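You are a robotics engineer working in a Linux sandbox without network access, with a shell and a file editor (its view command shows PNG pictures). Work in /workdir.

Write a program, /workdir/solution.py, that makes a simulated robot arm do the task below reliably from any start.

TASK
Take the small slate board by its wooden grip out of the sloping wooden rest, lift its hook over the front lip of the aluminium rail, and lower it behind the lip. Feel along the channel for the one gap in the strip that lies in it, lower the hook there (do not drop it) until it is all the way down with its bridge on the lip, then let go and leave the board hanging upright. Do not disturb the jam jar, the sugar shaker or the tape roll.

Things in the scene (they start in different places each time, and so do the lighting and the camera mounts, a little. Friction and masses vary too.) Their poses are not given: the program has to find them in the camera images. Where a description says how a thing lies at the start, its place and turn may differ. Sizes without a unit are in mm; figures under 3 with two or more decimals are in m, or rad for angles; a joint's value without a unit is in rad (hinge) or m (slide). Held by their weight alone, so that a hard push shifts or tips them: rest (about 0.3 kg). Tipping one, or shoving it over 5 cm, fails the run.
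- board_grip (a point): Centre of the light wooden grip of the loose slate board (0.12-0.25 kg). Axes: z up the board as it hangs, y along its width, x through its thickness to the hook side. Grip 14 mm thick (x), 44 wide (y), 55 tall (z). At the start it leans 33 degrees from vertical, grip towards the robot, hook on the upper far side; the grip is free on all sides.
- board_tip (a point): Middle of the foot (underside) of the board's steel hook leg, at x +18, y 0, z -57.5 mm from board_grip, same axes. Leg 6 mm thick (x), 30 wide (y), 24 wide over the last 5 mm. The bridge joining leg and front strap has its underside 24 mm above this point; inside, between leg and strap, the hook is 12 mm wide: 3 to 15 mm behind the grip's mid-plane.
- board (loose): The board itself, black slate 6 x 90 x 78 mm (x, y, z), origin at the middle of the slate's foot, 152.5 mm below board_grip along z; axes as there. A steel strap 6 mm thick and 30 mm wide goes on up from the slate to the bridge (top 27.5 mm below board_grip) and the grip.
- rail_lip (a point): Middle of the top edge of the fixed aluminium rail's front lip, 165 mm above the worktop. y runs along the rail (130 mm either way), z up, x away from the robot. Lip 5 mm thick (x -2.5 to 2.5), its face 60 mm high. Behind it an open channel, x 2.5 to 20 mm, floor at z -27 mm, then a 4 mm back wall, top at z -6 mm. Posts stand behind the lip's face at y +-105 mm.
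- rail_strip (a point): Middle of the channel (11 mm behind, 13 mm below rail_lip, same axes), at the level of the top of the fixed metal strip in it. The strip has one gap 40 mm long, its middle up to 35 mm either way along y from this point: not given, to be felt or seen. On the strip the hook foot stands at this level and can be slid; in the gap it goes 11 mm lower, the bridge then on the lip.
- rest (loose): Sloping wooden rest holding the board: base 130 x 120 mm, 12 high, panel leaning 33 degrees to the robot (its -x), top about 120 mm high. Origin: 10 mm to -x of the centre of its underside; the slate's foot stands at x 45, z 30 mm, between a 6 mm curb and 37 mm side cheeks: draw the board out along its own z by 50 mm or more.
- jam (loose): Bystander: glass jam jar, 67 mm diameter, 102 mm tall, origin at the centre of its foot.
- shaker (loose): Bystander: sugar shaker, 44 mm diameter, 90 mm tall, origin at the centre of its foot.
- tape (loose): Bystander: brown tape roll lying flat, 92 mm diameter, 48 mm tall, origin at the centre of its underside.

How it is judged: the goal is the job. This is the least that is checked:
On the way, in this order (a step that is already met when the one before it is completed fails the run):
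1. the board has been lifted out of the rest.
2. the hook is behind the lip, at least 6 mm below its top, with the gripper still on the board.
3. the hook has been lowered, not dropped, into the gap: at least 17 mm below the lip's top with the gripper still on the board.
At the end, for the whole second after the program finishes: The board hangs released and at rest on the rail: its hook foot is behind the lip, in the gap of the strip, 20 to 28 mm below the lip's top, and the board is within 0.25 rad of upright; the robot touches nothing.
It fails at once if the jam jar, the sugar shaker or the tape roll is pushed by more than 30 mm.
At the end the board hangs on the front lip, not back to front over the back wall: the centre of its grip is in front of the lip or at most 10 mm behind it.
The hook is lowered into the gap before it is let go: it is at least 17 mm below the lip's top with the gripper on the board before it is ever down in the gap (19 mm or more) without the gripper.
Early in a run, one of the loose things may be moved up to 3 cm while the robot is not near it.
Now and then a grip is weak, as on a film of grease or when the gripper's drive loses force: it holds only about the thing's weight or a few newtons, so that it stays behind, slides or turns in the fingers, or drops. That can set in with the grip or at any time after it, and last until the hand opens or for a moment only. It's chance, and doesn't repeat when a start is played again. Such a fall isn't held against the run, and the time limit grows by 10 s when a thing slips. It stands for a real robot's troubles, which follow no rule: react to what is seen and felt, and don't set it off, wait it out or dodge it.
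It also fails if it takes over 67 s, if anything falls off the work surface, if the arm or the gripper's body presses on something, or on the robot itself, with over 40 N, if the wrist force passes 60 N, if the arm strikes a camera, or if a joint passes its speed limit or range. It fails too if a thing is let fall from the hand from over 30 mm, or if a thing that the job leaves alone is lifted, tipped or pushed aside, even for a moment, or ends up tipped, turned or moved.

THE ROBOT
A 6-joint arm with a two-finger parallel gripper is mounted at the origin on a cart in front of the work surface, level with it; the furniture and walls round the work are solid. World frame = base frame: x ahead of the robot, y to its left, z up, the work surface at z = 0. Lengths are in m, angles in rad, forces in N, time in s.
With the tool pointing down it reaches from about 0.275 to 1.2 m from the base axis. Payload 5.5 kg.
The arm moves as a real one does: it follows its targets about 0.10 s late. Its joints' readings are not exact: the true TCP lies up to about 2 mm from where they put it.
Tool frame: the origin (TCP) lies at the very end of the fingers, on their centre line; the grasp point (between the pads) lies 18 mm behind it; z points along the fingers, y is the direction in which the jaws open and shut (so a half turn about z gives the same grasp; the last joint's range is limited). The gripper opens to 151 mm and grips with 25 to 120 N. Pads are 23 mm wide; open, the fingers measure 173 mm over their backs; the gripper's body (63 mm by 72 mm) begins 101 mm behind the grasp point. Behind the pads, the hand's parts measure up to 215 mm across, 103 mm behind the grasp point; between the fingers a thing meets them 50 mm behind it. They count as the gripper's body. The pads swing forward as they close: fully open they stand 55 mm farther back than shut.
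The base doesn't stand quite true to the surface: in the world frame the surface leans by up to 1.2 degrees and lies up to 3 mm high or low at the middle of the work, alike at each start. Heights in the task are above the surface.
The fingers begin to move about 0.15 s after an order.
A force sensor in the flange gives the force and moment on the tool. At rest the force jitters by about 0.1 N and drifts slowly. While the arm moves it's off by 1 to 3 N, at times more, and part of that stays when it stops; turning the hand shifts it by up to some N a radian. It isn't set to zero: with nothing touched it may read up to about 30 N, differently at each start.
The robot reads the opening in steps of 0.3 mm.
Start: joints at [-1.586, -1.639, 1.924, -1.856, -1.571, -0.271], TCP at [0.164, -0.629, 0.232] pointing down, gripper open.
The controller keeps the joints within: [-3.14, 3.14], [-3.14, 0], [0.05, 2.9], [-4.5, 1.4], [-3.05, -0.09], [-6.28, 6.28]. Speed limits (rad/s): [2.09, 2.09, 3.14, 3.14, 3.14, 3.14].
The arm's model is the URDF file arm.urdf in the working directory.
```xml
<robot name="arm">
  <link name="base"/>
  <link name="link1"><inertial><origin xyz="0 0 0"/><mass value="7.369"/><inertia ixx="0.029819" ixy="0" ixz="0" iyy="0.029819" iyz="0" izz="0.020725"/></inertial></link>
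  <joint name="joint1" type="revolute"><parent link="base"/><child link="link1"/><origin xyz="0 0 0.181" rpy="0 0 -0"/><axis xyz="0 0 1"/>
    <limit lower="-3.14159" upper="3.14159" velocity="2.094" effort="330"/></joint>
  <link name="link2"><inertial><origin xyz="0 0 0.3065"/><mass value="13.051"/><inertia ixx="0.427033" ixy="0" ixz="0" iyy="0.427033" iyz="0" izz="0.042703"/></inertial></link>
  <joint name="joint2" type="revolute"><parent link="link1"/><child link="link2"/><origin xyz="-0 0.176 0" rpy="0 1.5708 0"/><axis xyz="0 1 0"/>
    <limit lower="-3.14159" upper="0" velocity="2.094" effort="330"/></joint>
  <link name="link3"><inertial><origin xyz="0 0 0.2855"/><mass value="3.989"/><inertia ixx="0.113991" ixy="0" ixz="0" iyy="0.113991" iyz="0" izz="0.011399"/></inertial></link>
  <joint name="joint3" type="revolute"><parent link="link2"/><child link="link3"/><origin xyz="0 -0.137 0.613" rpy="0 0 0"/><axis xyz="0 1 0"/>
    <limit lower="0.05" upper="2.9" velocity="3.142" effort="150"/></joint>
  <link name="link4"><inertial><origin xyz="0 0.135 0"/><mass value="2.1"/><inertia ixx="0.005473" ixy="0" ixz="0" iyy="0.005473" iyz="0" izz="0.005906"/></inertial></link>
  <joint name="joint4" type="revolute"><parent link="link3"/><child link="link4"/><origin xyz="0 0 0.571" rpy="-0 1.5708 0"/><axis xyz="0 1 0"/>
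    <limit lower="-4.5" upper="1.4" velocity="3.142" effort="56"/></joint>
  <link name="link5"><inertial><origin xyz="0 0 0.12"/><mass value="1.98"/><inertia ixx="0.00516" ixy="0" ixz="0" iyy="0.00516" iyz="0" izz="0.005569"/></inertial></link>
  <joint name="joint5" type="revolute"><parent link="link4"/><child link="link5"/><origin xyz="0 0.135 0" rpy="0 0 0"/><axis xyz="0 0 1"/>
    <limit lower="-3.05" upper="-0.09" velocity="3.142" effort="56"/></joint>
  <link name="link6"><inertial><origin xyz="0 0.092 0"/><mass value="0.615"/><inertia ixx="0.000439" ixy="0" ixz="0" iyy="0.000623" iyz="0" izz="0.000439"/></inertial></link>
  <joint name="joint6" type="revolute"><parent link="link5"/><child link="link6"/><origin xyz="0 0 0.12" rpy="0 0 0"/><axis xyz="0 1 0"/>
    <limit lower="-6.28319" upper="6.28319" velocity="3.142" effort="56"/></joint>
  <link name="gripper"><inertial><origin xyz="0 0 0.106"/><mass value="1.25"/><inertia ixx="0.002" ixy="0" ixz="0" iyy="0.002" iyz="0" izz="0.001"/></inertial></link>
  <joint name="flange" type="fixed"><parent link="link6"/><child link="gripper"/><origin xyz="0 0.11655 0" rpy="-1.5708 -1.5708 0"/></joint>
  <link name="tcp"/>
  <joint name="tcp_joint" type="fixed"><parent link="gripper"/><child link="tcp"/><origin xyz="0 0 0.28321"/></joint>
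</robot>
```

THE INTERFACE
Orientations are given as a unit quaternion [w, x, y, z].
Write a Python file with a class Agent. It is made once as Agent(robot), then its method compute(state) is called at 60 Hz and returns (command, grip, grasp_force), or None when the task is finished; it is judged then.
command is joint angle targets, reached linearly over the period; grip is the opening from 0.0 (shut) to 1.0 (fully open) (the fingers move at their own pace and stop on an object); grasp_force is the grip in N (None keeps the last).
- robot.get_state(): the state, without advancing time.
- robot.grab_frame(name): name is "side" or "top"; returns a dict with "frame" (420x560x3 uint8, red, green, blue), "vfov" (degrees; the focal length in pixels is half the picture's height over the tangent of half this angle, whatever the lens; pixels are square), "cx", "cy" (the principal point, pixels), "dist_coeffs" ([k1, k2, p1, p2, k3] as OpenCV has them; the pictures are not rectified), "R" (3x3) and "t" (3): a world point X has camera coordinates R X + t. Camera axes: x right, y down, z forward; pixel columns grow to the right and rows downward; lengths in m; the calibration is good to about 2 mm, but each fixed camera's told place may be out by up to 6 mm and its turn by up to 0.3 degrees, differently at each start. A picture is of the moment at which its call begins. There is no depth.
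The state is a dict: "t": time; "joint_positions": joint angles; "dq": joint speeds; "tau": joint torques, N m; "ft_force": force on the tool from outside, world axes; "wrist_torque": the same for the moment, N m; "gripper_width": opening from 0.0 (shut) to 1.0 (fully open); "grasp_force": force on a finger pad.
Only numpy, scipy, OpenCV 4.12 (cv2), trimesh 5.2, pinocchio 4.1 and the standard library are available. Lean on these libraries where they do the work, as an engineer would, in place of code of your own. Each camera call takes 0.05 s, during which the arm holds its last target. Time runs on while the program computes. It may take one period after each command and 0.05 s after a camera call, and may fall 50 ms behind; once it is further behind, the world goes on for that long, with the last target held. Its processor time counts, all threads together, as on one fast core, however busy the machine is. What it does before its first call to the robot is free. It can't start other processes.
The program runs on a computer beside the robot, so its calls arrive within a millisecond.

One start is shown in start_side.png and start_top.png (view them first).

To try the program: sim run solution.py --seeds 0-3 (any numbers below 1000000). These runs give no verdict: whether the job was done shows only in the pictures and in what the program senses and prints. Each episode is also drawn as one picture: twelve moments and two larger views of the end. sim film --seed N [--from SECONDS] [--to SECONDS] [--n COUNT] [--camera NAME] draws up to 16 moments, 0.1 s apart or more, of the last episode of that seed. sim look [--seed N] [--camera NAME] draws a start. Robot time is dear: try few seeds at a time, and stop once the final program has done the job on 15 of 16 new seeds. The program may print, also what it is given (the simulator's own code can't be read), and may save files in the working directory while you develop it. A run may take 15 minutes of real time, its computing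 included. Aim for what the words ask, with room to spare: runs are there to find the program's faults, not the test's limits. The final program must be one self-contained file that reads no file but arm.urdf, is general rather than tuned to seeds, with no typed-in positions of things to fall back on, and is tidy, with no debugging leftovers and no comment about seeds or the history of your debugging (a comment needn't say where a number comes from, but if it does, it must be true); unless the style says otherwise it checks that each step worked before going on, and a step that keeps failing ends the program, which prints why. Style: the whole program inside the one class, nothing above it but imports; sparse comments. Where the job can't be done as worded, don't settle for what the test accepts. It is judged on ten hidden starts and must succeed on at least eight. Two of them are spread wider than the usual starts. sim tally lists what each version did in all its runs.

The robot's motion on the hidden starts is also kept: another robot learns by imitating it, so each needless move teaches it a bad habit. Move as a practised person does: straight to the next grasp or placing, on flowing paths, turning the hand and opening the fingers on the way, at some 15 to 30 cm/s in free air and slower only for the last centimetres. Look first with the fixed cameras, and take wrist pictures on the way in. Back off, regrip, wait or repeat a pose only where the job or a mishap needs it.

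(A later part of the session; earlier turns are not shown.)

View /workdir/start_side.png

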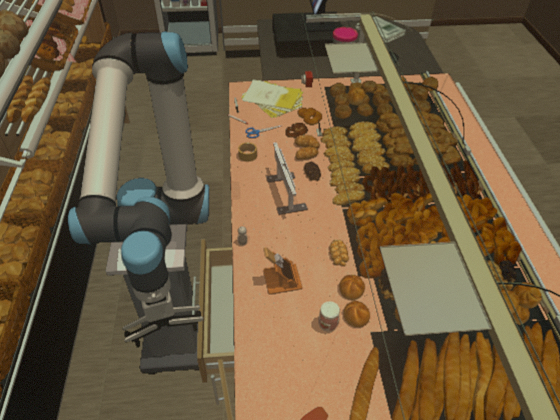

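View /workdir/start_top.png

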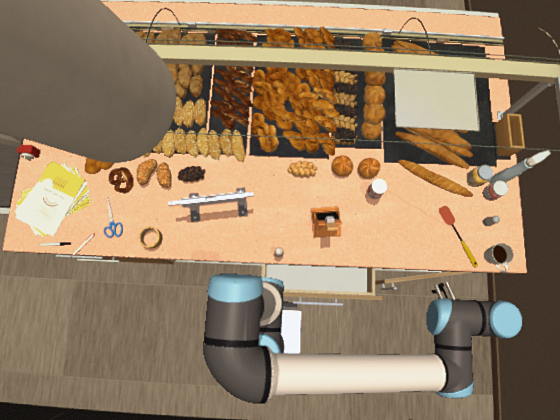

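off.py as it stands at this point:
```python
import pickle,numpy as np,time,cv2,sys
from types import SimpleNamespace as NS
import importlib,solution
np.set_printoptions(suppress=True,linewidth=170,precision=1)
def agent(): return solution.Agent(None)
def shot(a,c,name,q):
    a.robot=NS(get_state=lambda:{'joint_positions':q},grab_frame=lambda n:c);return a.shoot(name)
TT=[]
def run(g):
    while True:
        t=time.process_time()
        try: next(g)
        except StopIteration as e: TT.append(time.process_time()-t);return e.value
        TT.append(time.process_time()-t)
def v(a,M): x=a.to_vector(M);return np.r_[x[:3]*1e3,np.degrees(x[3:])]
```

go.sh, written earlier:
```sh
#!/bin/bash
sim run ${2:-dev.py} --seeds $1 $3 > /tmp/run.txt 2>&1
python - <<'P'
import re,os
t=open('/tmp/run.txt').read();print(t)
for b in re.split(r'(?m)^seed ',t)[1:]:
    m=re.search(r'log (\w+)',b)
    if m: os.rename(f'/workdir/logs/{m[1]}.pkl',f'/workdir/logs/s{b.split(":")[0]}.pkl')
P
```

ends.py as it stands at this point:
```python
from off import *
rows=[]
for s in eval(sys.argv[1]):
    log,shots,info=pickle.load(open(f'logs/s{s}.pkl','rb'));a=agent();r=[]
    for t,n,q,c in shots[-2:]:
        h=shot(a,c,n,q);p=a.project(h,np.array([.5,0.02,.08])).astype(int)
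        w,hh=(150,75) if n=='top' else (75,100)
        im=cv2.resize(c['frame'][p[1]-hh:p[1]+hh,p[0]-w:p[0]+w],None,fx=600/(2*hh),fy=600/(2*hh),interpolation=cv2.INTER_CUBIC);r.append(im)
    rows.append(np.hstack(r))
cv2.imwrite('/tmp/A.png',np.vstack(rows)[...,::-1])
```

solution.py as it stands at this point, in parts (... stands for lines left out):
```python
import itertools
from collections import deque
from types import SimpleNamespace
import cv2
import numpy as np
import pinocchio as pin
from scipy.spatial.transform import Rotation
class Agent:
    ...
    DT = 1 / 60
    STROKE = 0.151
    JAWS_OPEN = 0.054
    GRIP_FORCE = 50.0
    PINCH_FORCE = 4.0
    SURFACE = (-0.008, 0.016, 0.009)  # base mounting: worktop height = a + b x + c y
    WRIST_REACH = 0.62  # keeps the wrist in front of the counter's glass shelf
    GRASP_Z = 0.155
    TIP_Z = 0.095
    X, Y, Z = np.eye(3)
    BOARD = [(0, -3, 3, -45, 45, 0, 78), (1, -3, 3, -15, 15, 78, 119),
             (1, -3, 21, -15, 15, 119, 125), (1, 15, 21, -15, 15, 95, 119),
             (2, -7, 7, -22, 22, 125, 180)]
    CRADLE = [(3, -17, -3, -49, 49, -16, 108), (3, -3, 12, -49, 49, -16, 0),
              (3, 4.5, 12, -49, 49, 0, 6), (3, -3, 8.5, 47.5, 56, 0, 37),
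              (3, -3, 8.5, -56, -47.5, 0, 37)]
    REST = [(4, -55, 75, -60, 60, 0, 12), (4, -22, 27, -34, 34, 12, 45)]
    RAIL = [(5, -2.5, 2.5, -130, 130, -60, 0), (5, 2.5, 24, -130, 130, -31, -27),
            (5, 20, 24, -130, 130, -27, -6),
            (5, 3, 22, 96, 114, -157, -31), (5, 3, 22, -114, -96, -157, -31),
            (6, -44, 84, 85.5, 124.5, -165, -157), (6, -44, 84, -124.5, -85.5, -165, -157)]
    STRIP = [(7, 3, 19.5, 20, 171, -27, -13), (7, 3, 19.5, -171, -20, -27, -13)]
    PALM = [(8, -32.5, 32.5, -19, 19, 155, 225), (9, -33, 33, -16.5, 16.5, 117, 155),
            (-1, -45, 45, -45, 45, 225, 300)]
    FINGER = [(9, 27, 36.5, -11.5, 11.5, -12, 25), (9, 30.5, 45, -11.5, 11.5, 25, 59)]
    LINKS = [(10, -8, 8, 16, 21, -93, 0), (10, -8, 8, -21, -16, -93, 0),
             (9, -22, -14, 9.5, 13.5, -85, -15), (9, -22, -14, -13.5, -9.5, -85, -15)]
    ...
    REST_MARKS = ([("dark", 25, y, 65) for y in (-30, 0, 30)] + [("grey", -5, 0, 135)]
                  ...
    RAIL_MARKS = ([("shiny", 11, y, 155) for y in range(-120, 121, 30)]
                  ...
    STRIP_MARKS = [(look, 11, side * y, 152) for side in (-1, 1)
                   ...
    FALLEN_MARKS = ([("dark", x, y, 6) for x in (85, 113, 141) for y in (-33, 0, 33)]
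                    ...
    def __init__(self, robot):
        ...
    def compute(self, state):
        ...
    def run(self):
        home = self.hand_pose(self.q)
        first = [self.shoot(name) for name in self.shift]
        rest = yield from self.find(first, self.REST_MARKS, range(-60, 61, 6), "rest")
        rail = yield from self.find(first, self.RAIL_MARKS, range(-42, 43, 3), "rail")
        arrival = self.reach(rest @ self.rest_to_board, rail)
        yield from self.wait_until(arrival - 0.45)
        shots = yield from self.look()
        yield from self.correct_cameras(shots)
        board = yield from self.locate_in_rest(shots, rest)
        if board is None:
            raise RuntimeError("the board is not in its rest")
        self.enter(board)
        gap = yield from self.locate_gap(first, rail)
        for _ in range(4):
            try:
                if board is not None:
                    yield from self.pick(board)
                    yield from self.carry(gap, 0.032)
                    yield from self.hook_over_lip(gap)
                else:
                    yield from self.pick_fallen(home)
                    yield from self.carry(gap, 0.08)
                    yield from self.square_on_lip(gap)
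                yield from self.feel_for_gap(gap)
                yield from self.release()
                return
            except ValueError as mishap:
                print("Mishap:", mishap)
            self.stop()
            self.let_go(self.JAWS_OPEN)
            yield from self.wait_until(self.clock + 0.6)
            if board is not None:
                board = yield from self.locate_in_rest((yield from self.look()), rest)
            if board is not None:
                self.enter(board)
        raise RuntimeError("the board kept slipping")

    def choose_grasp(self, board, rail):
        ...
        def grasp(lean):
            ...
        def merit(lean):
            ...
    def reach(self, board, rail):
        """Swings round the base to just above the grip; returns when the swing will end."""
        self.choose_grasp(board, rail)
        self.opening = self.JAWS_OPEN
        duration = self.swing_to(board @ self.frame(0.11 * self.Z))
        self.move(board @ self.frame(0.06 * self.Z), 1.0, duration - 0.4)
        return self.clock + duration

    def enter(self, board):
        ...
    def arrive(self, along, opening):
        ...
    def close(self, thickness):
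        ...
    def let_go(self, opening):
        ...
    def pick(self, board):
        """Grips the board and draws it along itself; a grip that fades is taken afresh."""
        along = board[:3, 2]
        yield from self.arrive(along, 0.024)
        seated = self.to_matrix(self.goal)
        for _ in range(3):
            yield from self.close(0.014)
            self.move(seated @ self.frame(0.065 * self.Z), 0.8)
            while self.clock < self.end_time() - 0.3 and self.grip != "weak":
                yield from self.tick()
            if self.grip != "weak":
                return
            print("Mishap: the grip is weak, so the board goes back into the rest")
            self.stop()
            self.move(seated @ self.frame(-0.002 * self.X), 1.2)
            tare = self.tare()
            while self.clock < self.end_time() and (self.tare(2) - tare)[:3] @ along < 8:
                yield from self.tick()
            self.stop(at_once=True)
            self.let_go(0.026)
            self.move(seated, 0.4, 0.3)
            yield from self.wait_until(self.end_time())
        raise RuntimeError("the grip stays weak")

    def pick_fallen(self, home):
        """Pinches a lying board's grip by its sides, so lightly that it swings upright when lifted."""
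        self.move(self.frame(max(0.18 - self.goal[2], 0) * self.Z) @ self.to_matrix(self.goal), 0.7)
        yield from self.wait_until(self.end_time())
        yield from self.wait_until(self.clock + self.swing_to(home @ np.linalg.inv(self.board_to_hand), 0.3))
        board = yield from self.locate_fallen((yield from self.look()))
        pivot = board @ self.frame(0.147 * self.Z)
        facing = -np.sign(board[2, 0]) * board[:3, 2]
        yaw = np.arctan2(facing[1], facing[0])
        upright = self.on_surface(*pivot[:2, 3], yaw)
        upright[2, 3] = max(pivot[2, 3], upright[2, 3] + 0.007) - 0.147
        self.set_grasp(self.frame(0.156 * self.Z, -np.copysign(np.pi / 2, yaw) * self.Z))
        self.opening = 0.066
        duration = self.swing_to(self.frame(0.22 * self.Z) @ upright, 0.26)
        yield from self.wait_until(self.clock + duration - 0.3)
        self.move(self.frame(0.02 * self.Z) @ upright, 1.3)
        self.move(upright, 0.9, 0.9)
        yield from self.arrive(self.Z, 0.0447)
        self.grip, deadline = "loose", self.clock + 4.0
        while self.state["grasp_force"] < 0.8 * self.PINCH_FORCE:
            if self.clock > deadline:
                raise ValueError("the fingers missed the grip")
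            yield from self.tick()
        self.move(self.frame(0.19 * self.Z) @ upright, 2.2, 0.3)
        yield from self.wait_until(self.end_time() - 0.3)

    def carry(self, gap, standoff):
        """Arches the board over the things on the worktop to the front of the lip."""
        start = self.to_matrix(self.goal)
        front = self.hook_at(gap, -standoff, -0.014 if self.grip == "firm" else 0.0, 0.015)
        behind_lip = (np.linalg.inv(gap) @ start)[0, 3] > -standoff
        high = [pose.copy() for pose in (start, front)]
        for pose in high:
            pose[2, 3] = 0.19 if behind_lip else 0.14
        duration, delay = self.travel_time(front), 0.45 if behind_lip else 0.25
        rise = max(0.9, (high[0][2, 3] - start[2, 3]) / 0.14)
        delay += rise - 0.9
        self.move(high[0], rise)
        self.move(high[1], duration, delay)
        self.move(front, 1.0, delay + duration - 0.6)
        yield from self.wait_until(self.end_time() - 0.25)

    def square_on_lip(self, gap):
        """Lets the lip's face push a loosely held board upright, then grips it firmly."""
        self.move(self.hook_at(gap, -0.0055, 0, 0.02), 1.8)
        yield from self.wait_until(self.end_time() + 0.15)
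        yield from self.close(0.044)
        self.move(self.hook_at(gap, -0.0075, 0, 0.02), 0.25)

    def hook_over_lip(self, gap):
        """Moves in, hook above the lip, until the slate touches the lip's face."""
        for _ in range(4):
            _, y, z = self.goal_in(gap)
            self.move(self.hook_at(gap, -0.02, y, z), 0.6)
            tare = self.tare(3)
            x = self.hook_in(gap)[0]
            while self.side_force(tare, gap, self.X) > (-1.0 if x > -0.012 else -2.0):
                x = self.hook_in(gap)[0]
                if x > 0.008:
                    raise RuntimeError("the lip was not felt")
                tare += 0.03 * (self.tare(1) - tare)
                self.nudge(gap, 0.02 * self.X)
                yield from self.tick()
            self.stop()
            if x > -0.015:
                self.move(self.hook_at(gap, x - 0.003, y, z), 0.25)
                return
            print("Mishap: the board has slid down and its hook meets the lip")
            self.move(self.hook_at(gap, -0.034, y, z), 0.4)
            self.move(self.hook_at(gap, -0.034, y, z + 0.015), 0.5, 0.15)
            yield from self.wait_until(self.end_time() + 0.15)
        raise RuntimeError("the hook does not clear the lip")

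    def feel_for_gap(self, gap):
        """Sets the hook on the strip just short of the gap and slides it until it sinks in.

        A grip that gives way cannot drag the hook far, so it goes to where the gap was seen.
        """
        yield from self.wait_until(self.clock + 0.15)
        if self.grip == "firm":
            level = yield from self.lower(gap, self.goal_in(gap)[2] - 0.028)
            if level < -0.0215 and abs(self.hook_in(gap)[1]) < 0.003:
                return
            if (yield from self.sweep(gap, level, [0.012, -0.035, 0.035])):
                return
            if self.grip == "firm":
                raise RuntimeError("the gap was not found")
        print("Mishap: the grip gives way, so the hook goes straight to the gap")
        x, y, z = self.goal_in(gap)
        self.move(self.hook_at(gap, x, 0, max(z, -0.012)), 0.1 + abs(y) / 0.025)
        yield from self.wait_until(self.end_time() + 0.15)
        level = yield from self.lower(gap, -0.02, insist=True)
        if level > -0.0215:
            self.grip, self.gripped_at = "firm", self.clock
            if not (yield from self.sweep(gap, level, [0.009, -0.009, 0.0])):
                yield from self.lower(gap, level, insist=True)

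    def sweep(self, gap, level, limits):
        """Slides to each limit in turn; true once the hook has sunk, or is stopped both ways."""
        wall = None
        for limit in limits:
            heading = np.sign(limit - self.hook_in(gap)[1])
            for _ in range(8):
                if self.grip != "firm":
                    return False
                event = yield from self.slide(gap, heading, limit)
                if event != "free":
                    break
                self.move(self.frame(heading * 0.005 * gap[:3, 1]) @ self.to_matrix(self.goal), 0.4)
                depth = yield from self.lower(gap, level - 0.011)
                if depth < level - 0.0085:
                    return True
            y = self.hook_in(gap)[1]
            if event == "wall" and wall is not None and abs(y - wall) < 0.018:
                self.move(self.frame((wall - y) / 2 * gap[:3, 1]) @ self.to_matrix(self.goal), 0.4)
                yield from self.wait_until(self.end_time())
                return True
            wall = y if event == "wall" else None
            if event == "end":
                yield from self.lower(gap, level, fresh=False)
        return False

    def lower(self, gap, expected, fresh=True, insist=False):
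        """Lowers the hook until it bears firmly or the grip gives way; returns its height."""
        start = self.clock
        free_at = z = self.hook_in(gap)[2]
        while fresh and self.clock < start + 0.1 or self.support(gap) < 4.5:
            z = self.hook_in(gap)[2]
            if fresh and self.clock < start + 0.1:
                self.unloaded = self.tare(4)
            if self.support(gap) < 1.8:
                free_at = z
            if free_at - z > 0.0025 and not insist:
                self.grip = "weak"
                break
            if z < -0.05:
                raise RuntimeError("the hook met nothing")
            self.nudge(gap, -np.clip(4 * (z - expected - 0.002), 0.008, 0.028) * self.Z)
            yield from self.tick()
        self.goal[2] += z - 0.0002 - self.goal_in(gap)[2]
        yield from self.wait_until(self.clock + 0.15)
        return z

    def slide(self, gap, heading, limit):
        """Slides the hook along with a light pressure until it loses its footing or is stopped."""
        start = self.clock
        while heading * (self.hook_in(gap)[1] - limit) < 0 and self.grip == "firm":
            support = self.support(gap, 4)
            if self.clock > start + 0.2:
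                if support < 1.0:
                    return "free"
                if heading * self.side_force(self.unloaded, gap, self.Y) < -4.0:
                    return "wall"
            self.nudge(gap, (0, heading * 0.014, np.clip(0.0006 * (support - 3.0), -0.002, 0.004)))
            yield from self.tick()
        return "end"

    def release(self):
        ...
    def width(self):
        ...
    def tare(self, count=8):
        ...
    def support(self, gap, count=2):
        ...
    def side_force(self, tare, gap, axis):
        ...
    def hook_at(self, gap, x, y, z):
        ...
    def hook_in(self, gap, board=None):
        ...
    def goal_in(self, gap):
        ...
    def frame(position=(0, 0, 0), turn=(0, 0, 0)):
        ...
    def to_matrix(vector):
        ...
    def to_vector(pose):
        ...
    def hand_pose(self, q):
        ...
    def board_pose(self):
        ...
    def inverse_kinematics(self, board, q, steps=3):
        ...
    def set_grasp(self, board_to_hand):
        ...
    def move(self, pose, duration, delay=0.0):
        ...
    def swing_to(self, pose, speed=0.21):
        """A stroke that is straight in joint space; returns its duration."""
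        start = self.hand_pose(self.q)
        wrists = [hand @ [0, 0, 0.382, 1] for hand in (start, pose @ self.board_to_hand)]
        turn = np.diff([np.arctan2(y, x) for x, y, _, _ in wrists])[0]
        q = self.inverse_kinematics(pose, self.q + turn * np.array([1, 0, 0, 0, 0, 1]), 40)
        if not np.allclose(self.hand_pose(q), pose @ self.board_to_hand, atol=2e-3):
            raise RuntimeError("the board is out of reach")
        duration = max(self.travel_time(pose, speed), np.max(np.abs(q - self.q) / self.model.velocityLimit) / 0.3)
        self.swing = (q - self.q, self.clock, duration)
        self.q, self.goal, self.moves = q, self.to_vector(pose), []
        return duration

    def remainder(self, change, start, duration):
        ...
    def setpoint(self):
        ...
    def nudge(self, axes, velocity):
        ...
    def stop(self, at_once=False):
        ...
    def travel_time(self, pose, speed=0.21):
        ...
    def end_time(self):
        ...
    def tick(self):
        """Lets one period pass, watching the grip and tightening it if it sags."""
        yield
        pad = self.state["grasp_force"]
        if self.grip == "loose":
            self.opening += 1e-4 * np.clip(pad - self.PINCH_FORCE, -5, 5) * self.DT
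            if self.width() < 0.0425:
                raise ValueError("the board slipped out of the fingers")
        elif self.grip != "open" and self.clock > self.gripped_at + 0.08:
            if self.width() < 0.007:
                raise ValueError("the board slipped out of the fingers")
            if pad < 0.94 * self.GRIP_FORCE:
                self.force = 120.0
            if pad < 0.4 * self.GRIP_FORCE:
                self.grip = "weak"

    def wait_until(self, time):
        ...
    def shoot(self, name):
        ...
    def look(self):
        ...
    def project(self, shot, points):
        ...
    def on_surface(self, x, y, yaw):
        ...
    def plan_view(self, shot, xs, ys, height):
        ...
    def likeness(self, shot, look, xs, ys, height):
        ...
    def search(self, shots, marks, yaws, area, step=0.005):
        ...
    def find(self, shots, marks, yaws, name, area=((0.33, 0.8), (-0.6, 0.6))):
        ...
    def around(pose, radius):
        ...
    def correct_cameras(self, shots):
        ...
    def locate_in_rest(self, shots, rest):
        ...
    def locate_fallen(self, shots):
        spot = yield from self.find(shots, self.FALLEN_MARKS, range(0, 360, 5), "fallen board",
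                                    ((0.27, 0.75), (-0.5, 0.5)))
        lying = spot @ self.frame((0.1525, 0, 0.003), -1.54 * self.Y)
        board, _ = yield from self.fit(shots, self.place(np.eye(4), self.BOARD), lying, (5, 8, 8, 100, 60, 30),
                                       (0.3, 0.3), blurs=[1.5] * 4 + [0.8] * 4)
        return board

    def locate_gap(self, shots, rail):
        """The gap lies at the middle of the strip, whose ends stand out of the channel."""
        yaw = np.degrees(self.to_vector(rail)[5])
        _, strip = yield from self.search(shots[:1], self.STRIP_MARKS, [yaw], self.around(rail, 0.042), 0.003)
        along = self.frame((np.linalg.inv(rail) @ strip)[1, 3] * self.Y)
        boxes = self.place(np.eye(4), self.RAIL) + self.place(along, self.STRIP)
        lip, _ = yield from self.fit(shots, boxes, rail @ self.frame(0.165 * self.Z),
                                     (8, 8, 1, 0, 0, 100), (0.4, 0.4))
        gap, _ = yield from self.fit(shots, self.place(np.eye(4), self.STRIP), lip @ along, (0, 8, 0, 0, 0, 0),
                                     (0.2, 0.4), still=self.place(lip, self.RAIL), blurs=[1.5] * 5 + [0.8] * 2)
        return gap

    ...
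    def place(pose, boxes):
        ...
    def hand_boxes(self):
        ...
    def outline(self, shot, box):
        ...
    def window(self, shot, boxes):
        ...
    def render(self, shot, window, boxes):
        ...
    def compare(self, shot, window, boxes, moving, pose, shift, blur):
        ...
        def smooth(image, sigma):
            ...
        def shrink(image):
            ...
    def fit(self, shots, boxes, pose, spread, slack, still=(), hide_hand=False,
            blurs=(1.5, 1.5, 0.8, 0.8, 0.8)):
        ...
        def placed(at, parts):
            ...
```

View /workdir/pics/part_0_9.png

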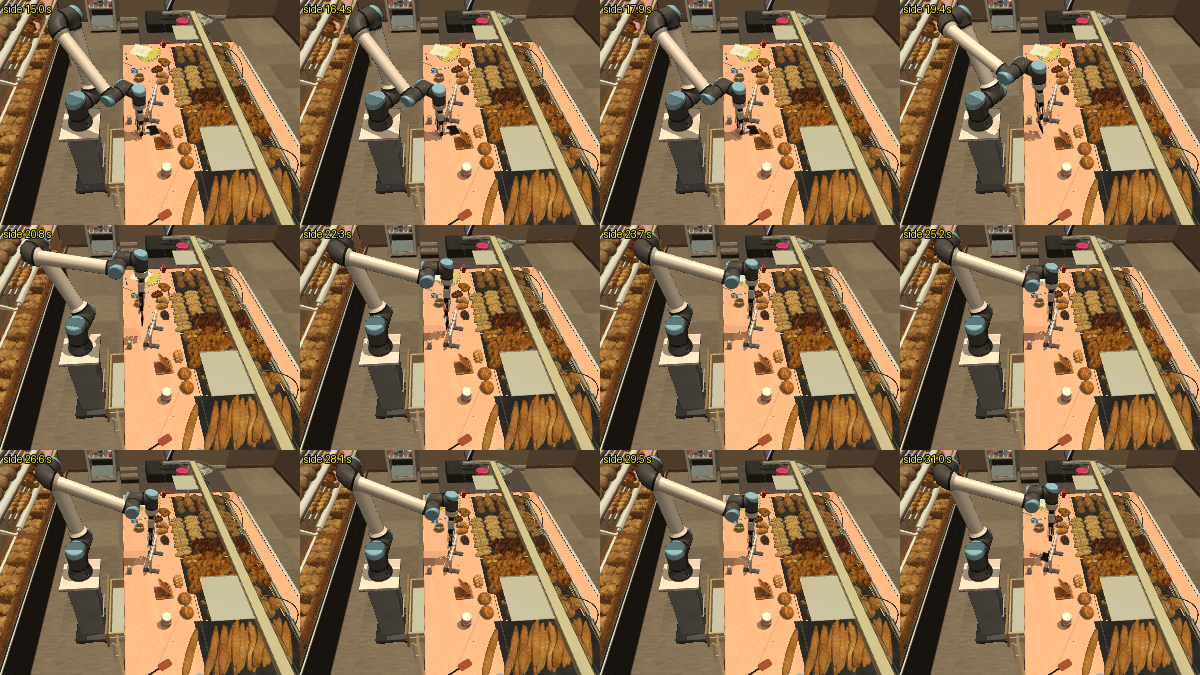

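```bash
cd /workdir; python - <<'E'
import pickle,numpy as np
np.set_printoptions(suppress=True,precision=3)
L=pickle.load(open('logs/s9.pkl','rb'))[0]
m=lambda a,b,k:np.mean([l[k] for l in L if a<l['t']<b],0)
for t in np.arange(17.4,24,.3): print(round(t,1),m(t,t+.3,'wrist_torque')-(m(14.8,15.4,'wrist_torque') if t<20 else m(30.1,30.3,'wrist_torque')),m(t,t+.3,'act')[[2,5]])
print(m(29,29.3,'ft_force')-m(30.05,30.2,'ft_force'),m(29,29.3,'wrist_torque')-m(30.05,30.2,'wrist_torque'))
E
```

```text
17.4 [0.071 0.013 0.016] [-0.124  0.304]
17.7 [ 0.021 -0.004  0.003] [-0.111  0.304]
18.0 [0.019 0.001 0.001] [-0.084  0.304]
18.3 [0.017 0.007 0.   ] [-0.049  0.304]
18.6 [-0.009  0.05   0.002] [-0.009  0.304]
18.9 [0.    0.032 0.003] [0.026 0.304]
19.2 [0.004 0.009 0.003] [0.053 0.304]
19.5 [0.002 0.007 0.001] [0.092 0.304]
19.8 [-0.261  0.033 -0.004] [0.149 0.285]
20.1 [-0.211  0.085  0.035] [0.187 0.177]
20.4 [-0.014  0.044  0.016] [0.189 0.005]
20.7 [ 0.175 -0.005  0.003] [ 0.174 -0.16 ]
21.0 [ 0.227 -0.027 -0.002] [ 0.133 -0.251]
21.3 [ 0.005  0.033 -0.002] [ 0.095 -0.262]
21.6 [ 0.011  0.027 -0.004] [ 0.087 -0.262]
21.9 [ 0.004  0.008 -0.005] [ 0.088 -0.262]
22.2 [ 0.    -0.012 -0.003] [ 0.09  -0.262]
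22.5 [-0.009 -0.031 -0.006] [ 0.091 -0.262]
22.8 [ 0.012  0.041 -0.001] [ 0.092 -0.262]
23.1 [0.026 0.135 0.01 ] [ 0.092 -0.262]
23.4 [ 0.015  0.036 -0.001] [ 0.092 -0.262]
23.7 [-0.001 -0.005 -0.003] [ 0.086 -0.262]
24.0 [-0.002 -0.014 -0.   ] [ 0.078 -0.262]
[-0.135  0.108 -1.625] [0.002 0.    0.002]
```

```bash
cd /workdir; python - <<'E'
s=open('solution.py').read()
def sub(a,b,new):
    global s
    i=s.index(a);j=s.index(b,i);s=s[:i]+new+s[j:]
def rep(a,b):
    global s
    assert s.count(a)==1,a;s=s.replace(a,b)
rep('''                    yield from self.hook_over_lip(gap)
                else:
                    yield from self.pick_fallen(home)
                    yield from self.carry(gap, 0.08)
                    yield from self.square_on_lip(gap)
''','''                else:
                    yield from self.pick_fallen(home, gap)
                    yield from self.carry(gap, 0.05)
                    yield from self.square_on_lip(gap)
                yield from self.hook_over_lip(gap)
''')
rep('''            self.move(seated @ self.frame(-0.002 * self.X), 1.2)''','''            drawn = np.linalg.norm(self.goal[:3] - seated[:3, 3])
            self.move(seated @ self.frame(-0.002 * self.X), 0.3 + drawn / 0.04)''')
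sub("    def pick_fallen","    def carry",'''    def pick_fallen(self, home, gap):
        """Pinches a lying board's grip by its sides, so lightly that it swings upright when lifted."""
        raised = self.frame(max(0.15 - self.goal[2], 0) * self.Z) @ self.to_matrix(self.goal)
        self.move(raised, self.travel_time(raised))
        yield from self.wait_until(self.end_time())
        yield from self.wait_until(self.swing_to(home @ np.linalg.inv(self.board_to_hand), 0.28))
        board = yield from self.locate_fallen((yield from self.look()))
        pivot = board @ self.frame(0.147 * self.Z)
        from_rail = np.linalg.inv(gap) @ pivot
        if abs(from_rail[1, 3]) < 0.24 and abs(from_rail[0, 3] - 0.011) < 0.04 + 0.05 * abs(from_rail[0, 1]):
            raise RuntimeError("the fallen board's grip lies under the rail, where the hand does not fit")
        facing = -np.sign(board[2, 0]) * board[:3, 2]
        yaw = np.arctan2(facing[1], facing[0])
        upright = self.on_surface(*pivot[:2, 3], yaw)
        upright[2, 3] = max(pivot[2, 3], upright[2, 3] + 0.007) - 0.147
        self.set_grasp(self.frame(0.156 * self.Z, -np.copysign(np.pi / 2, yaw) * self.Z))
        self.opening = 0.066
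        yield from self.wait_until(self.swing_to(self.frame(0.22 * self.Z) @ upright, 0.25) - 0.3)
        self.move(self.frame(0.02 * self.Z) @ upright, 1.3)
        self.move(upright, 0.9, 0.9)
        yield from self.arrive(self.Z, 0.054)
        yield from self.close(0.044)
        self.opening, self.grip = 0.04385, "loose"
        self.move(self.frame(0.19 * self.Z) @ upright, 2.0, 0.4)
        yield from self.wait_until(self.end_time() - 0.3)

''')
rep("-0.014 if self.grip == \"firm\" else 0.0","-0.014")
sub("        self.move(self.hook_at(gap, -0.0055, 0, 0.02), 1.8)","    def hook_over_lip",'''        self.move(self.hook_at(gap, -0.0055, -0.014, 0.017), 1.3)
        yield from self.wait_until(self.end_time() + 0.15)
        yield from self.close(0.044)

''')
sub("            if level < -0.0215 and","            if (yield from self.sweep(gap, level, [0.012","")
sub("        x, y, z = self.goal_in(gap)\n","    def sweep",'''        self.grip = "nursed"
        x, y, z = self.goal_in(gap)
        self.move(self.hook_at(gap, x, 0.001, max(z, -0.012)), 0.1 + abs(y) / 0.025)
        yield from self.wait_until(self.end_time() + 0.15)
        level = yield from self.lower(gap, -0.02)
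        if level > -0.0215 and not (yield from self.sweep(gap, level, [0.01, -0.008, 0.001])):
            print("The grip is too weak to feel the gap's ends; the board is left where the gap was seen")

''')
rep('''                if self.grip != "firm":
                    return False''','''                if self.grip == "weak":
                    return False''')
rep(", fresh=True, insist=False)",", fresh=True)")
rep('''            if free_at - z > 0.0025 and not insist:
                self.grip = "weak"
                break
            if z < -0.05:
                raise RuntimeError("the hook met nothing")''','''            if free_at - z > 0.0025 and self.grip == "firm":
                self.grip = "weak"
            if self.grip == "weak":
                break
            if z < -0.04:
                raise RuntimeError("the hook missed the rail")''')
rep('< 0 and self.grip == "firm":','< 0 and self.grip != "weak":')
rep('''            if pad < 0.94 * self.GRIP_FORCE:
                self.force = 120.0
            if pad < 0.4 * self.GRIP_FORCE:
                self.grip = "weak"''','''            if pad < 0.94 * self.GRIP_FORCE and self.grip == "firm":
                self.grip, self.force = "weak", 120.0''')
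rep("returns its duration","returns when it will end")
rep("        return duration\n","        return self.clock + duration\n")
rep('''        duration = self.swing_to(board @ self.frame(0.11 * self.Z))
        self.move(board @ self.frame(0.06 * self.Z), 1.0, duration - 0.4)
        return self.clock + duration''','''        arrival = self.swing_to(board @ self.frame(0.11 * self.Z))
        self.move(board @ self.frame(0.06 * self.Z), 1.0, arrival - 0.4 - self.clock)
        return arrival''')
sub("        lying = spot","    def locate_gap",'''        hook_up = spot @ self.frame((0.1525, 0, 0.003), -1.54 * self.Y)
        hook_down = spot @ self.frame((0.15, 0, 0.003), -1.38 * self.Y) @ self.frame(turn=np.pi * self.Z)
        for guess in (hook_up, hook_down):
            board, _ = yield from self.fit(shots, self.place(np.eye(4), self.BOARD), guess, (5, 8, 8, 100, 60, 30),
                                           (0.3, 0.3), blurs=[1.5] * 4 + [0.8] * 4)
            if board[2, 2] < 0.1:  # lying on its hook, the board slopes more than this
                break
        return board

''')
rep("((0.27, 0.75), (-0.5, 0.5))","((0.27, 0.68), (-0.5, 0.5))")
open('solution.py','w').write(s)
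E
cat > faults.json <<'E'
{"0c8a31":{"tag":"carry","dt":0.6,"w":18,"dur":0.35},"0999f0":{"tag":"hook_over_lip","dt":0.0,"w":18,"dur":0.35},"12c063":{"tag":"carry","dt":1.0,"w":18,"dur":0.35},"0f7ab1":{"tag":"carry","dt":0.1,"w":18,"dur":0.35},"05db6a":{"tag":"carry","dt":1.3,"w":18,"dur":0.35},"007047":{"tag":"carry","dt":1.8,"w":14.05}}
E
time ./go.sh 8,9,11,12,13,14 fault.py; python ends.py 8,9,11,12,13,14;  python -c "
import cv2,numpy as np
a=cv2.imread('/tmp/A.png');a=cv2.resize(a,None,fx=.55,fy=.55,interpolation=cv2.INTER_AREA);h=a.shape[0]//2
cv2.imwrite('/tmp/A.png',np.hstack([a[:h],a[h:2*h]]))"
```

View /tmp/A.png

```text
seed 8: ran (10.05 s)
  peaks (forces smoothed over 0.04 s; joint_speed as a share of its limit): {'wrist_N': 4.24, 'joint_speed': 0.64}
  printed:
    FAULT {'tag': 'carry', 'dt': 1.8, 'w': 14.05}
    2.82 locate_in_rest [ 581.1 -177.3   29.7    0.2  -34.    19.8] moved [-0.7  7.6  1.9] shift [0.2 0.6] [0.1 1.9] lean 0.0
    3.28 locate_gap [450.1 179.  166.    0.6  -0.8  -8.4]
    4.17 close contact w 13.7 peakF [1.5 1.  2.1]
    Giving up: the lip was not felt
    8.65 done
    grip force range 0..50
    log 007047
seed 9: ran (37.13 s, 0.06 s of it while the program computed)
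  peaks (forces smoothed over 0.04 s; joint_speed as a share of its limit): {'wrist_N': 4.92, 'joint_speed': 0.45}
  printed:
    FAULT {'tag': 'carry', 'dt': 0.6, 'w': 18, 'dur': 0.35}
    3.00 locate_in_rest [ 674.8 -242.5   30.8    0.5  -34.     4.4] moved [ 0.4 -6.  -1.3] shift [-0.1 -1.3] [-2.6 -1.5] lean 0.0
    3.47 locate_gap [578.  111.9 167.4   0.7  -0.8 -15. ]
    4.33 close contact w 17.5 peakF [1.2 1.  2.2]
    Mishap: the board slipped out of the fingers
    6.92 locate_in_rest none
    10.90 locate_fallen grip [ 464.5 -154.6   28.4] z [-94.1 -28.9  17.7] x [-17.3  -3.9 -98.4]
    15.33 close contact w 43.5 peakF [1.2 0.6 3.4]
    Mishap: the board slipped out of the fingers
    20.75 locate_fallen grip [ 464.4 -154.3   28.2] z [-94.3 -28.5  17.3] x [-16.9  -4.2 -98.5]
    25.18 close contact w 43.5 peakF [1.5 0.6 3.8]
    Mishap: the board slipped out of the fingers
    30.68 locate_fallen grip [ 464.4 -153.9   28.2] z [-94.4 -28.1  17.5] x [-17.1  -4.  -98.5]
    35.11 close contact w 43.5 peakF [0.8 0.8 3.1]
    Mishap: the board slipped out of the fingers
    Giving up: the board kept slipping
    35.73 done
    grip force range 0..49
    log 0c8a31
seed 11: ran (38.07 s)
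  peaks (forces smoothed over 0.04 s; joint_speed as a share of its limit): {'wrist_N': 45.58, 'joint_speed': 0.59}
  printed:
    FAULT {'tag': 'carry', 'dt': 1.0, 'w': 18, 'dur': 0.35}
    2.88 locate_in_rest [ 489.2 -229.3   27.6    1.1  -33.5  -30.5] moved [ 5.7 -1.6 -5.9] shift [-0.1  2.5] [-0.2 -0.8] lean 35.0
    3.35 locate_gap [492.  258.9 167.5   0.5  -0.9   0.5]
    4.22 close contact w 14.5 peakF [1.7 1.1 3.4]
    Mishap: the board slipped out of the fingers
    7.20 locate_in_rest none
    11.43 locate_fallen grip [337.1  66.3   5.7] z [-98.2  18.7   1.1] x [  1.   -0.6 100. ]
    16.15 close contact w 48.6 peakF [14.8  9.7 35.1]
    Mishap: the board slipped out of the fingers
    21.38 locate_fallen grip [337.6  64.5   5.4] z [-98.3  18.2   0.9] x [  0.6  -1.9 100. ]
    26.10 close contact w 49.6 peakF [16.4 11.8 40.3]
    Mishap: the board slipped out of the fingers
    31.35 locate_fallen grip [337.4  62.7   6.1] z [-98.4  17.6   1.4] x [  1.   -2.6 100. ]
    36.05 close contact w 45.5 peakF [12.9  6.6 26.8]
    Mishap: the board slipped out of the fingers
    Giving up: the board kept slipping
    36.67 done
    grip force range 0..50
    log 12c063
seed 12: ran (44.47 s, 0.18 s of it while the program computed)
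  peaks (forces smoothed over 0.04 s; joint_speed as a share of its limit): {'wrist_N': 11.61, 'joint_speed': 0.61}
  printed:
    FAULT {'tag': 'hook_over_lip', 'dt': 0.0, 'w': 18, 'dur': 0.35}
    2.50 locate_in_rest [ 518.1 -283.8   27.9    0.8  -33.8  -10.4] moved [ 4.3 -5.7 -4. ] shift [-1.3  0.1] [-2.1 -0.3] lean 5.0
    2.97 locate_gap [473.1 289.8 167.2   0.5  -0.9   1.2]
    3.85 close contact w 13.7 peakF [1.6 1.7 2.6]
    Mishap: the board slipped out of the fingers
    9.05 locate_in_rest none
    13.82 locate_fallen grip [324.5 277.2   5.2] z [-99.9   4.5  -0.4] x [-0.2  4.1 99.9]
    19.35 close contact w 49.3 peakF [1.8 2.  7.9]
    Mishap: the board slipped out of the fingers
    25.32 locate_fallen grip [325.2 275.1   4.8] z [-100.     2.9   -0.6] x [-0.4  5.7 99.8]
    30.85 close contact w 48.6 peakF [2.8 1.9 9.2]
    Mishap: the board slipped out of the fingers
    36.80 locate_fallen grip [325.4 273.1   4.3] z [-100.     1.9   -1.2] x [-1.1  5.3 99.9]
    42.32 close contact w 44.5 peakF [3.5 2.1 9.7]
    Mishap: the board slipped out of the fingers
    Giving up: the board kept slipping
    42.93 done
    grip force range 0..50
    log 0999f0
seed 13: ran (55.8 s)
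  peaks (forces smoothed over 0.04 s; joint_speed as a share of its limit): {'wrist_N': 4.52, 'joint_speed': 0.45}
  printed:
    FAULT {'tag': 'carry', 'dt': 1.3, 'w': 18, 'dur': 0.35}
    3.00 locate_in_rest [ 671.5 -217.2   30.6    0.4  -34.    12.4] moved [-1.9 -1.7 -5.4] shift [-0.9 -0.9] [-1.9 -0.9] lean 0.0
    3.47 locate_gap [481.8 269.8 167.1   0.3  -1.   10.6]
    4.28 close contact w 13.7 peakF [1.4 1.3 2.6]
    Mishap: the board slipped out of the fingers
    7.57 locate_in_rest none
    11.72 locate_fallen grip [625.2 227.6  16.8] z [-12.   99.1   5.9] x [-3.8 -6.4 99.7]
    17.43 close contact w 44.5 peakF [0.9 0.9 2.2]
    19.53 pick_fallen pad 0.0 w 43.7
    Mishap: the board slipped out of the fingers
    27.45 locate_fallen grip [625.1 229.2  20.6] z [-10.   99.2   8.3] x [-2.3 -8.6 99.6]
    33.18 close contact w 44.5 peakF [1.3 0.5 2.7]
    35.30 pick_fallen pad 0.0 w 43.7
    Mishap: the board slipped out of the fingers
    43.25 locate_fallen grip [625.3 231.6  19.5] z [-7.9 99.4  7.6] x [-3.7 -7.9 99.6]
    48.98 close contact w 44.5 peakF [1.2 0.7 2.9]
    51.08 pick_fallen pad 0.0 w 43.7
    Mishap: the board slipped out of the fingers
    Giving up: the board kept slipping
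    54.40 done
    grip force range 0..50
    log 05db6a
seed 14: ran (18.57 s)
  peaks (forces smoothed over 0.04 s; joint_speed as a share of its limit): {'wrist_N': 6.12, 'joint_speed': 0.53}
  printed:
    FAULT {'tag': 'carry', 'dt': 0.1, 'w': 18, 'dur': 0.35}
    2.57 locate_in_rest [ 604.2 -267.8   29.3    0.3  -34.    13.8] moved [ 1.   1.6 -4. ] shift [-1.9  0.1] [-0.9  0.7] lean 0.0
    3.03 locate_gap [509.4 250.9 167.4   0.7  -0.8 -14.8]
    3.87 close contact w 13.7 peakF [1.7 1.3 1.7]
    Mishap: the board slipped out of the fingers
    6.17 locate_in_rest [ 606.5 -268.    29.5    0.3  -34.    14.1] moved [ 3.4  1.2 -3.7] shift [-1.8  0.2] [-0.8  0.6] lean 0.0
    7.97 close contact w 13.7 peakF [1.  1.1 2.1]
    12.65 hook_over_lip [ -2.7 -14.1  14.8] 
    14.33 lower [ -5.8 -13.9 -12.7] 
    15.20 slide [ -5.9  -3.2 -12.9] free
    16.17 lower [ -5.7   3.2 -23.7] 
    17.17 done
    grip force range 0..52
    log 0f7ab1
seed 8 drawn, picture: /workdir/pics/film_50_8.png
seed 9 drawn, picture: /workdir/pics/film_50_9.png
seed 11 drawn, picture: /workdir/pics/film_50_11.png
seed 12 drawn, picture: /workdir/pics/film_50_12.png
seed 13 drawn, picture: /workdir/pics/film_50_13.png
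seed 14 drawn, picture: /workdir/pics/film_50_14.png
6 run


real	2m36.231s
user	0m0.071s
sys	0m0.022s
```

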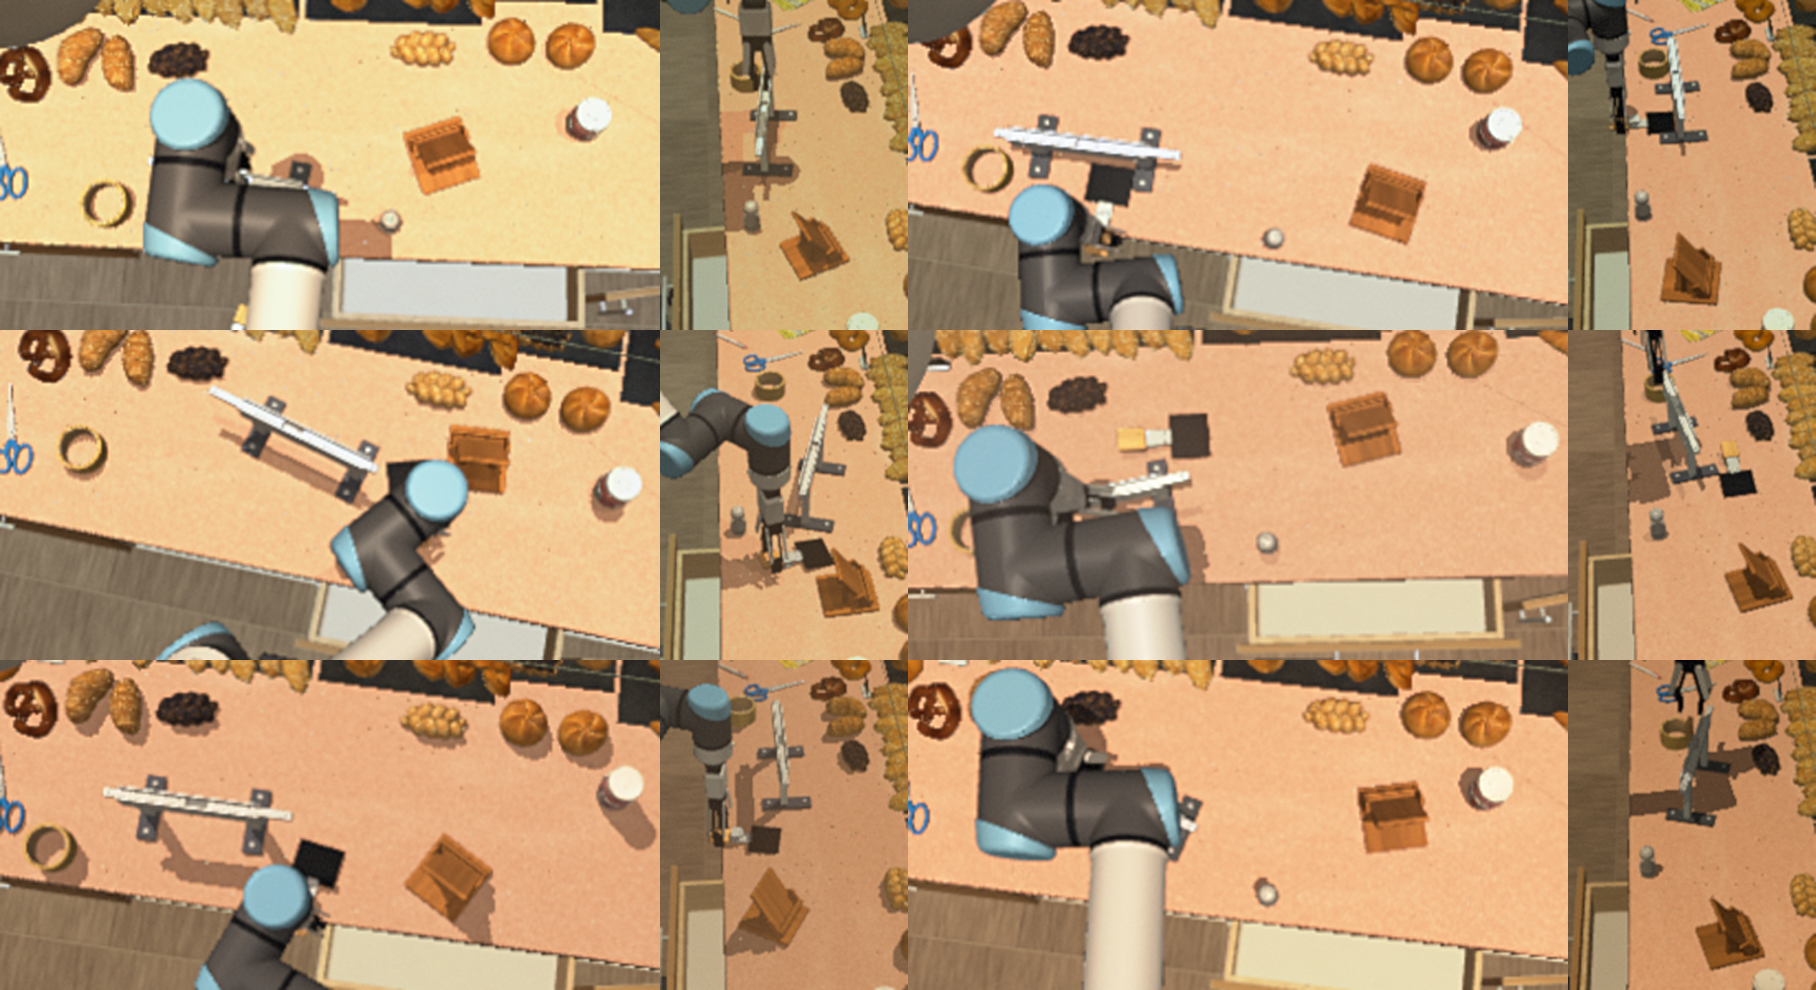

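```bash
cd /workdir; cat > t6.py <<'E'
from off import *
ims=[]
for s in(9,11,12,13):
    log,shots,info=pickle.load(open(f'logs/s{s}.pkl','rb'));a=agent();I=[i for i in info if i[1]=='locate_fallen'];a.shift=I[0][5]
    for k in range(2):
      sh=[shot(a,c,n,q) for t,n,q,c in shots[6+2*k:8+2*k]]
      sc,spot=run(a.search(sh,a.FALLEN_MARKS,range(0,360,5),((.27,.68),(-.5,.5))))
      up=spot@a.frame((.1525,0,.003),-1.54*a.Y);dn=spot@a.frame((.15,0,.003),-1.38*a.Y)@a.frame(turn=np.pi*a.Z);o=[]
      for g in(up,dn):
        bx=a.place(np.eye(4),a.BOARD)
        b,sf=run(a.fit(sh,bx,g,(1,8,8,100,0,0),(.6,.6),blurs=[1.5]*4+[.8]*3))
        b2,_=run(a.fit(sh,bx,b,(1,8,8,100,100,0),(.6,.6),blurs=[1.5]*3+[.8]*4))
        o+=[(b@[0,0,.1525,1])[:3]*1e3,sf.ravel(),'slope %.3f'%b2[2,2]]
      print(s,round(sc,2),*o)
    r=[]
    for h in sh:
        p=a.project(h,(b@[0,0,.09,1])[:3]).astype(int);r.append(cv2.resize(h.frame[p[1]-28:p[1]+28,p[0]-28:p[0]+28],None,fx=8,fy=8,interpolation=cv2.INTER_CUBIC))
    ims.append(np.vstack(r))
cv2.imwrite('/tmp/A.png',np.hstack(ims)[...,::-1])
E
python t6.py
```

View /tmp/A.png

```text
9 0.83 [ 464.2 -152.8    6.1] [ 0.6  0.3  0.1 -0.5] slope 0.091 [ 464.2 -155.1   31. ] [-0.1  0.1 -0.   0.4] slope 0.171
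9 0.84 [ 464.3 -152.7    6.1] [ 0.6  0.3  0.1 -0.5] slope 0.087 [ 464.2 -154.8   31. ] [-0.   0.1 -0.   0.4] slope 0.167
11 0.81 [337.3  66.3   5.8] [ 0.  -0.1 -0.1 -0. ] slope 0.011 [338.2  63.   30. ] [-0.2 -0.1 -0.1  0.4] slope 0.103
11 0.81 [337.6  64.1   5.8] [-0.  -0.1 -0.2 -0. ] slope 0.007 [338.6  60.5  30. ] [-0.3 -0.1 -0.1  0.4] slope 0.102
12 0.8 [324.5 276.2   7.4] [-0.1 -0.4 -0.4  0.1] slope 0.009 [325.1 272.5  31.2] [-0.4 -0.2 -0.2  0.6] slope 0.141
12 0.8 [325.3 274.6   7.3] [-0.  -0.3 -0.2  0.2] slope 0.006 [325.8 271.1  31. ] [-0.2 -0.2 -0.1  0.5] slope 0.129
13 0.88 [625.9 228.9  11.9] [ 0.2 -0.1 -0.1 -0.2] slope 0.060 [622.5 224.2  34.9] [-0.2 -0.   0.   0.3] slope 0.191
13 0.88 [626.6 231.2  11.8] [ 0.3 -0.2 -0.  -0.3] slope 0.082 [623.4 226.8  34.4] [-0.1 -0.1  0.1  0.3] slope 0.192
```

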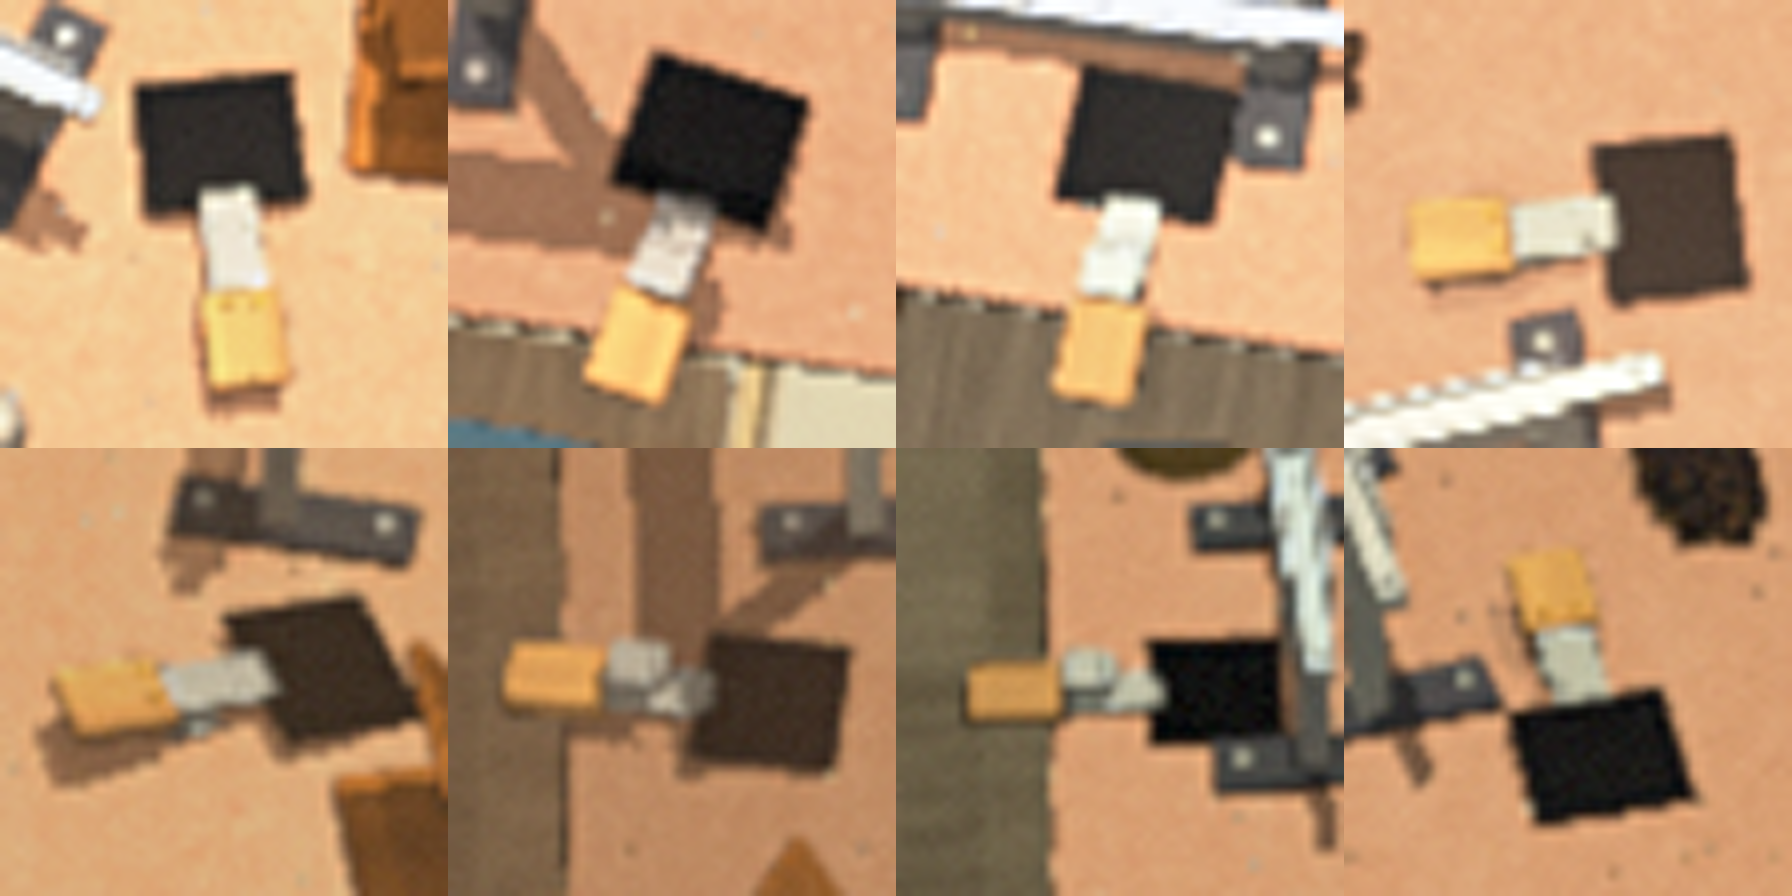

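```bash
cd /workdir; python - <<'E'
import pickle,numpy as np
L=pickle.load(open('logs/s13.pkl','rb'))[0]
for l in L[::6]:
    if 17.2<l['t']<20: print(round(l['t'],2),round(l['grasp_force'],1),round(l['gripper_width']*151,1),round(l['open']*1e3,2),round(l['act'][2]*1e3+147),l['ft_force'].round(1))
E
```

```text
17.3 0.0 50.4 40.0 16 [-3.5 36.8 10.1]
17.4 0.4 44.5 34.0 17 [-3.2 36.6 10.2]
17.5 50.3 42.7 43.88 17 [-4.5 36.8 13.4]
17.6 22.1 43.5 43.93 17 [-3.2 36.3 10.9]
17.7 10.4 44.0 43.98 17 [-3.1 36.6 10.6]
17.8 9.2 44.0 44.03 17 [-3.  36.4 10.8]
17.9 8.1 44.0 44.08 17 [-3.2 36.6 10.7]
18.0 7.0 44.0 44.11 17 [-3.6 36.5  8.5]
18.1 5.4 44.0 44.14 20 [-3.  36.5  8. ]
18.2 1.5 44.3 44.13 25 [-3.6 35.9  8. ]
18.3 0.1 44.3 44.09 32 [-3.4 36.8  9.1]
18.4 0.1 44.0 44.05 42 [-3.9 37.6  9.2]
18.5 0.0 44.0 44.02 52 [-3.  36.   8.7]
18.6 0.0 44.0 43.98 64 [-3.3 36.1  8.6]
18.7 0.0 44.0 43.94 77 [-3.  36.6  8.8]
18.8 0.0 44.0 43.9 91 [-3.3 36.  11.2]
18.9 0.0 44.0 43.86 105 [-3.5 36.  10.6]
19.0 0.0 44.0 43.82 119 [-3.2 35.9  9.8]
19.1 0.0 43.7 43.78 133 [-3.2 36.6 10.5]
19.2 0.0 43.7 43.74 147 [-2.9 37.  10.5]
19.3 0.0 43.7 43.7 160 [-3.4 36.6 12.2]
19.4 0.0 43.7 43.66 172 [-3.4 37.4 10. ]
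19.5 0.0 43.7 43.62 182 [-3.4 36.3  9.9]
19.6 0.0 43.7 43.58 191 [-3.2 36.6  9.9]
19.7 0.0 43.5 43.54 200 [-3.4 35.9  8.7]
19.8 0.0 43.5 43.5 214 [-3.5 36.   9.4]
19.9 0.0 43.5 43.46 230 [-3.4 36.4  9.2]
```

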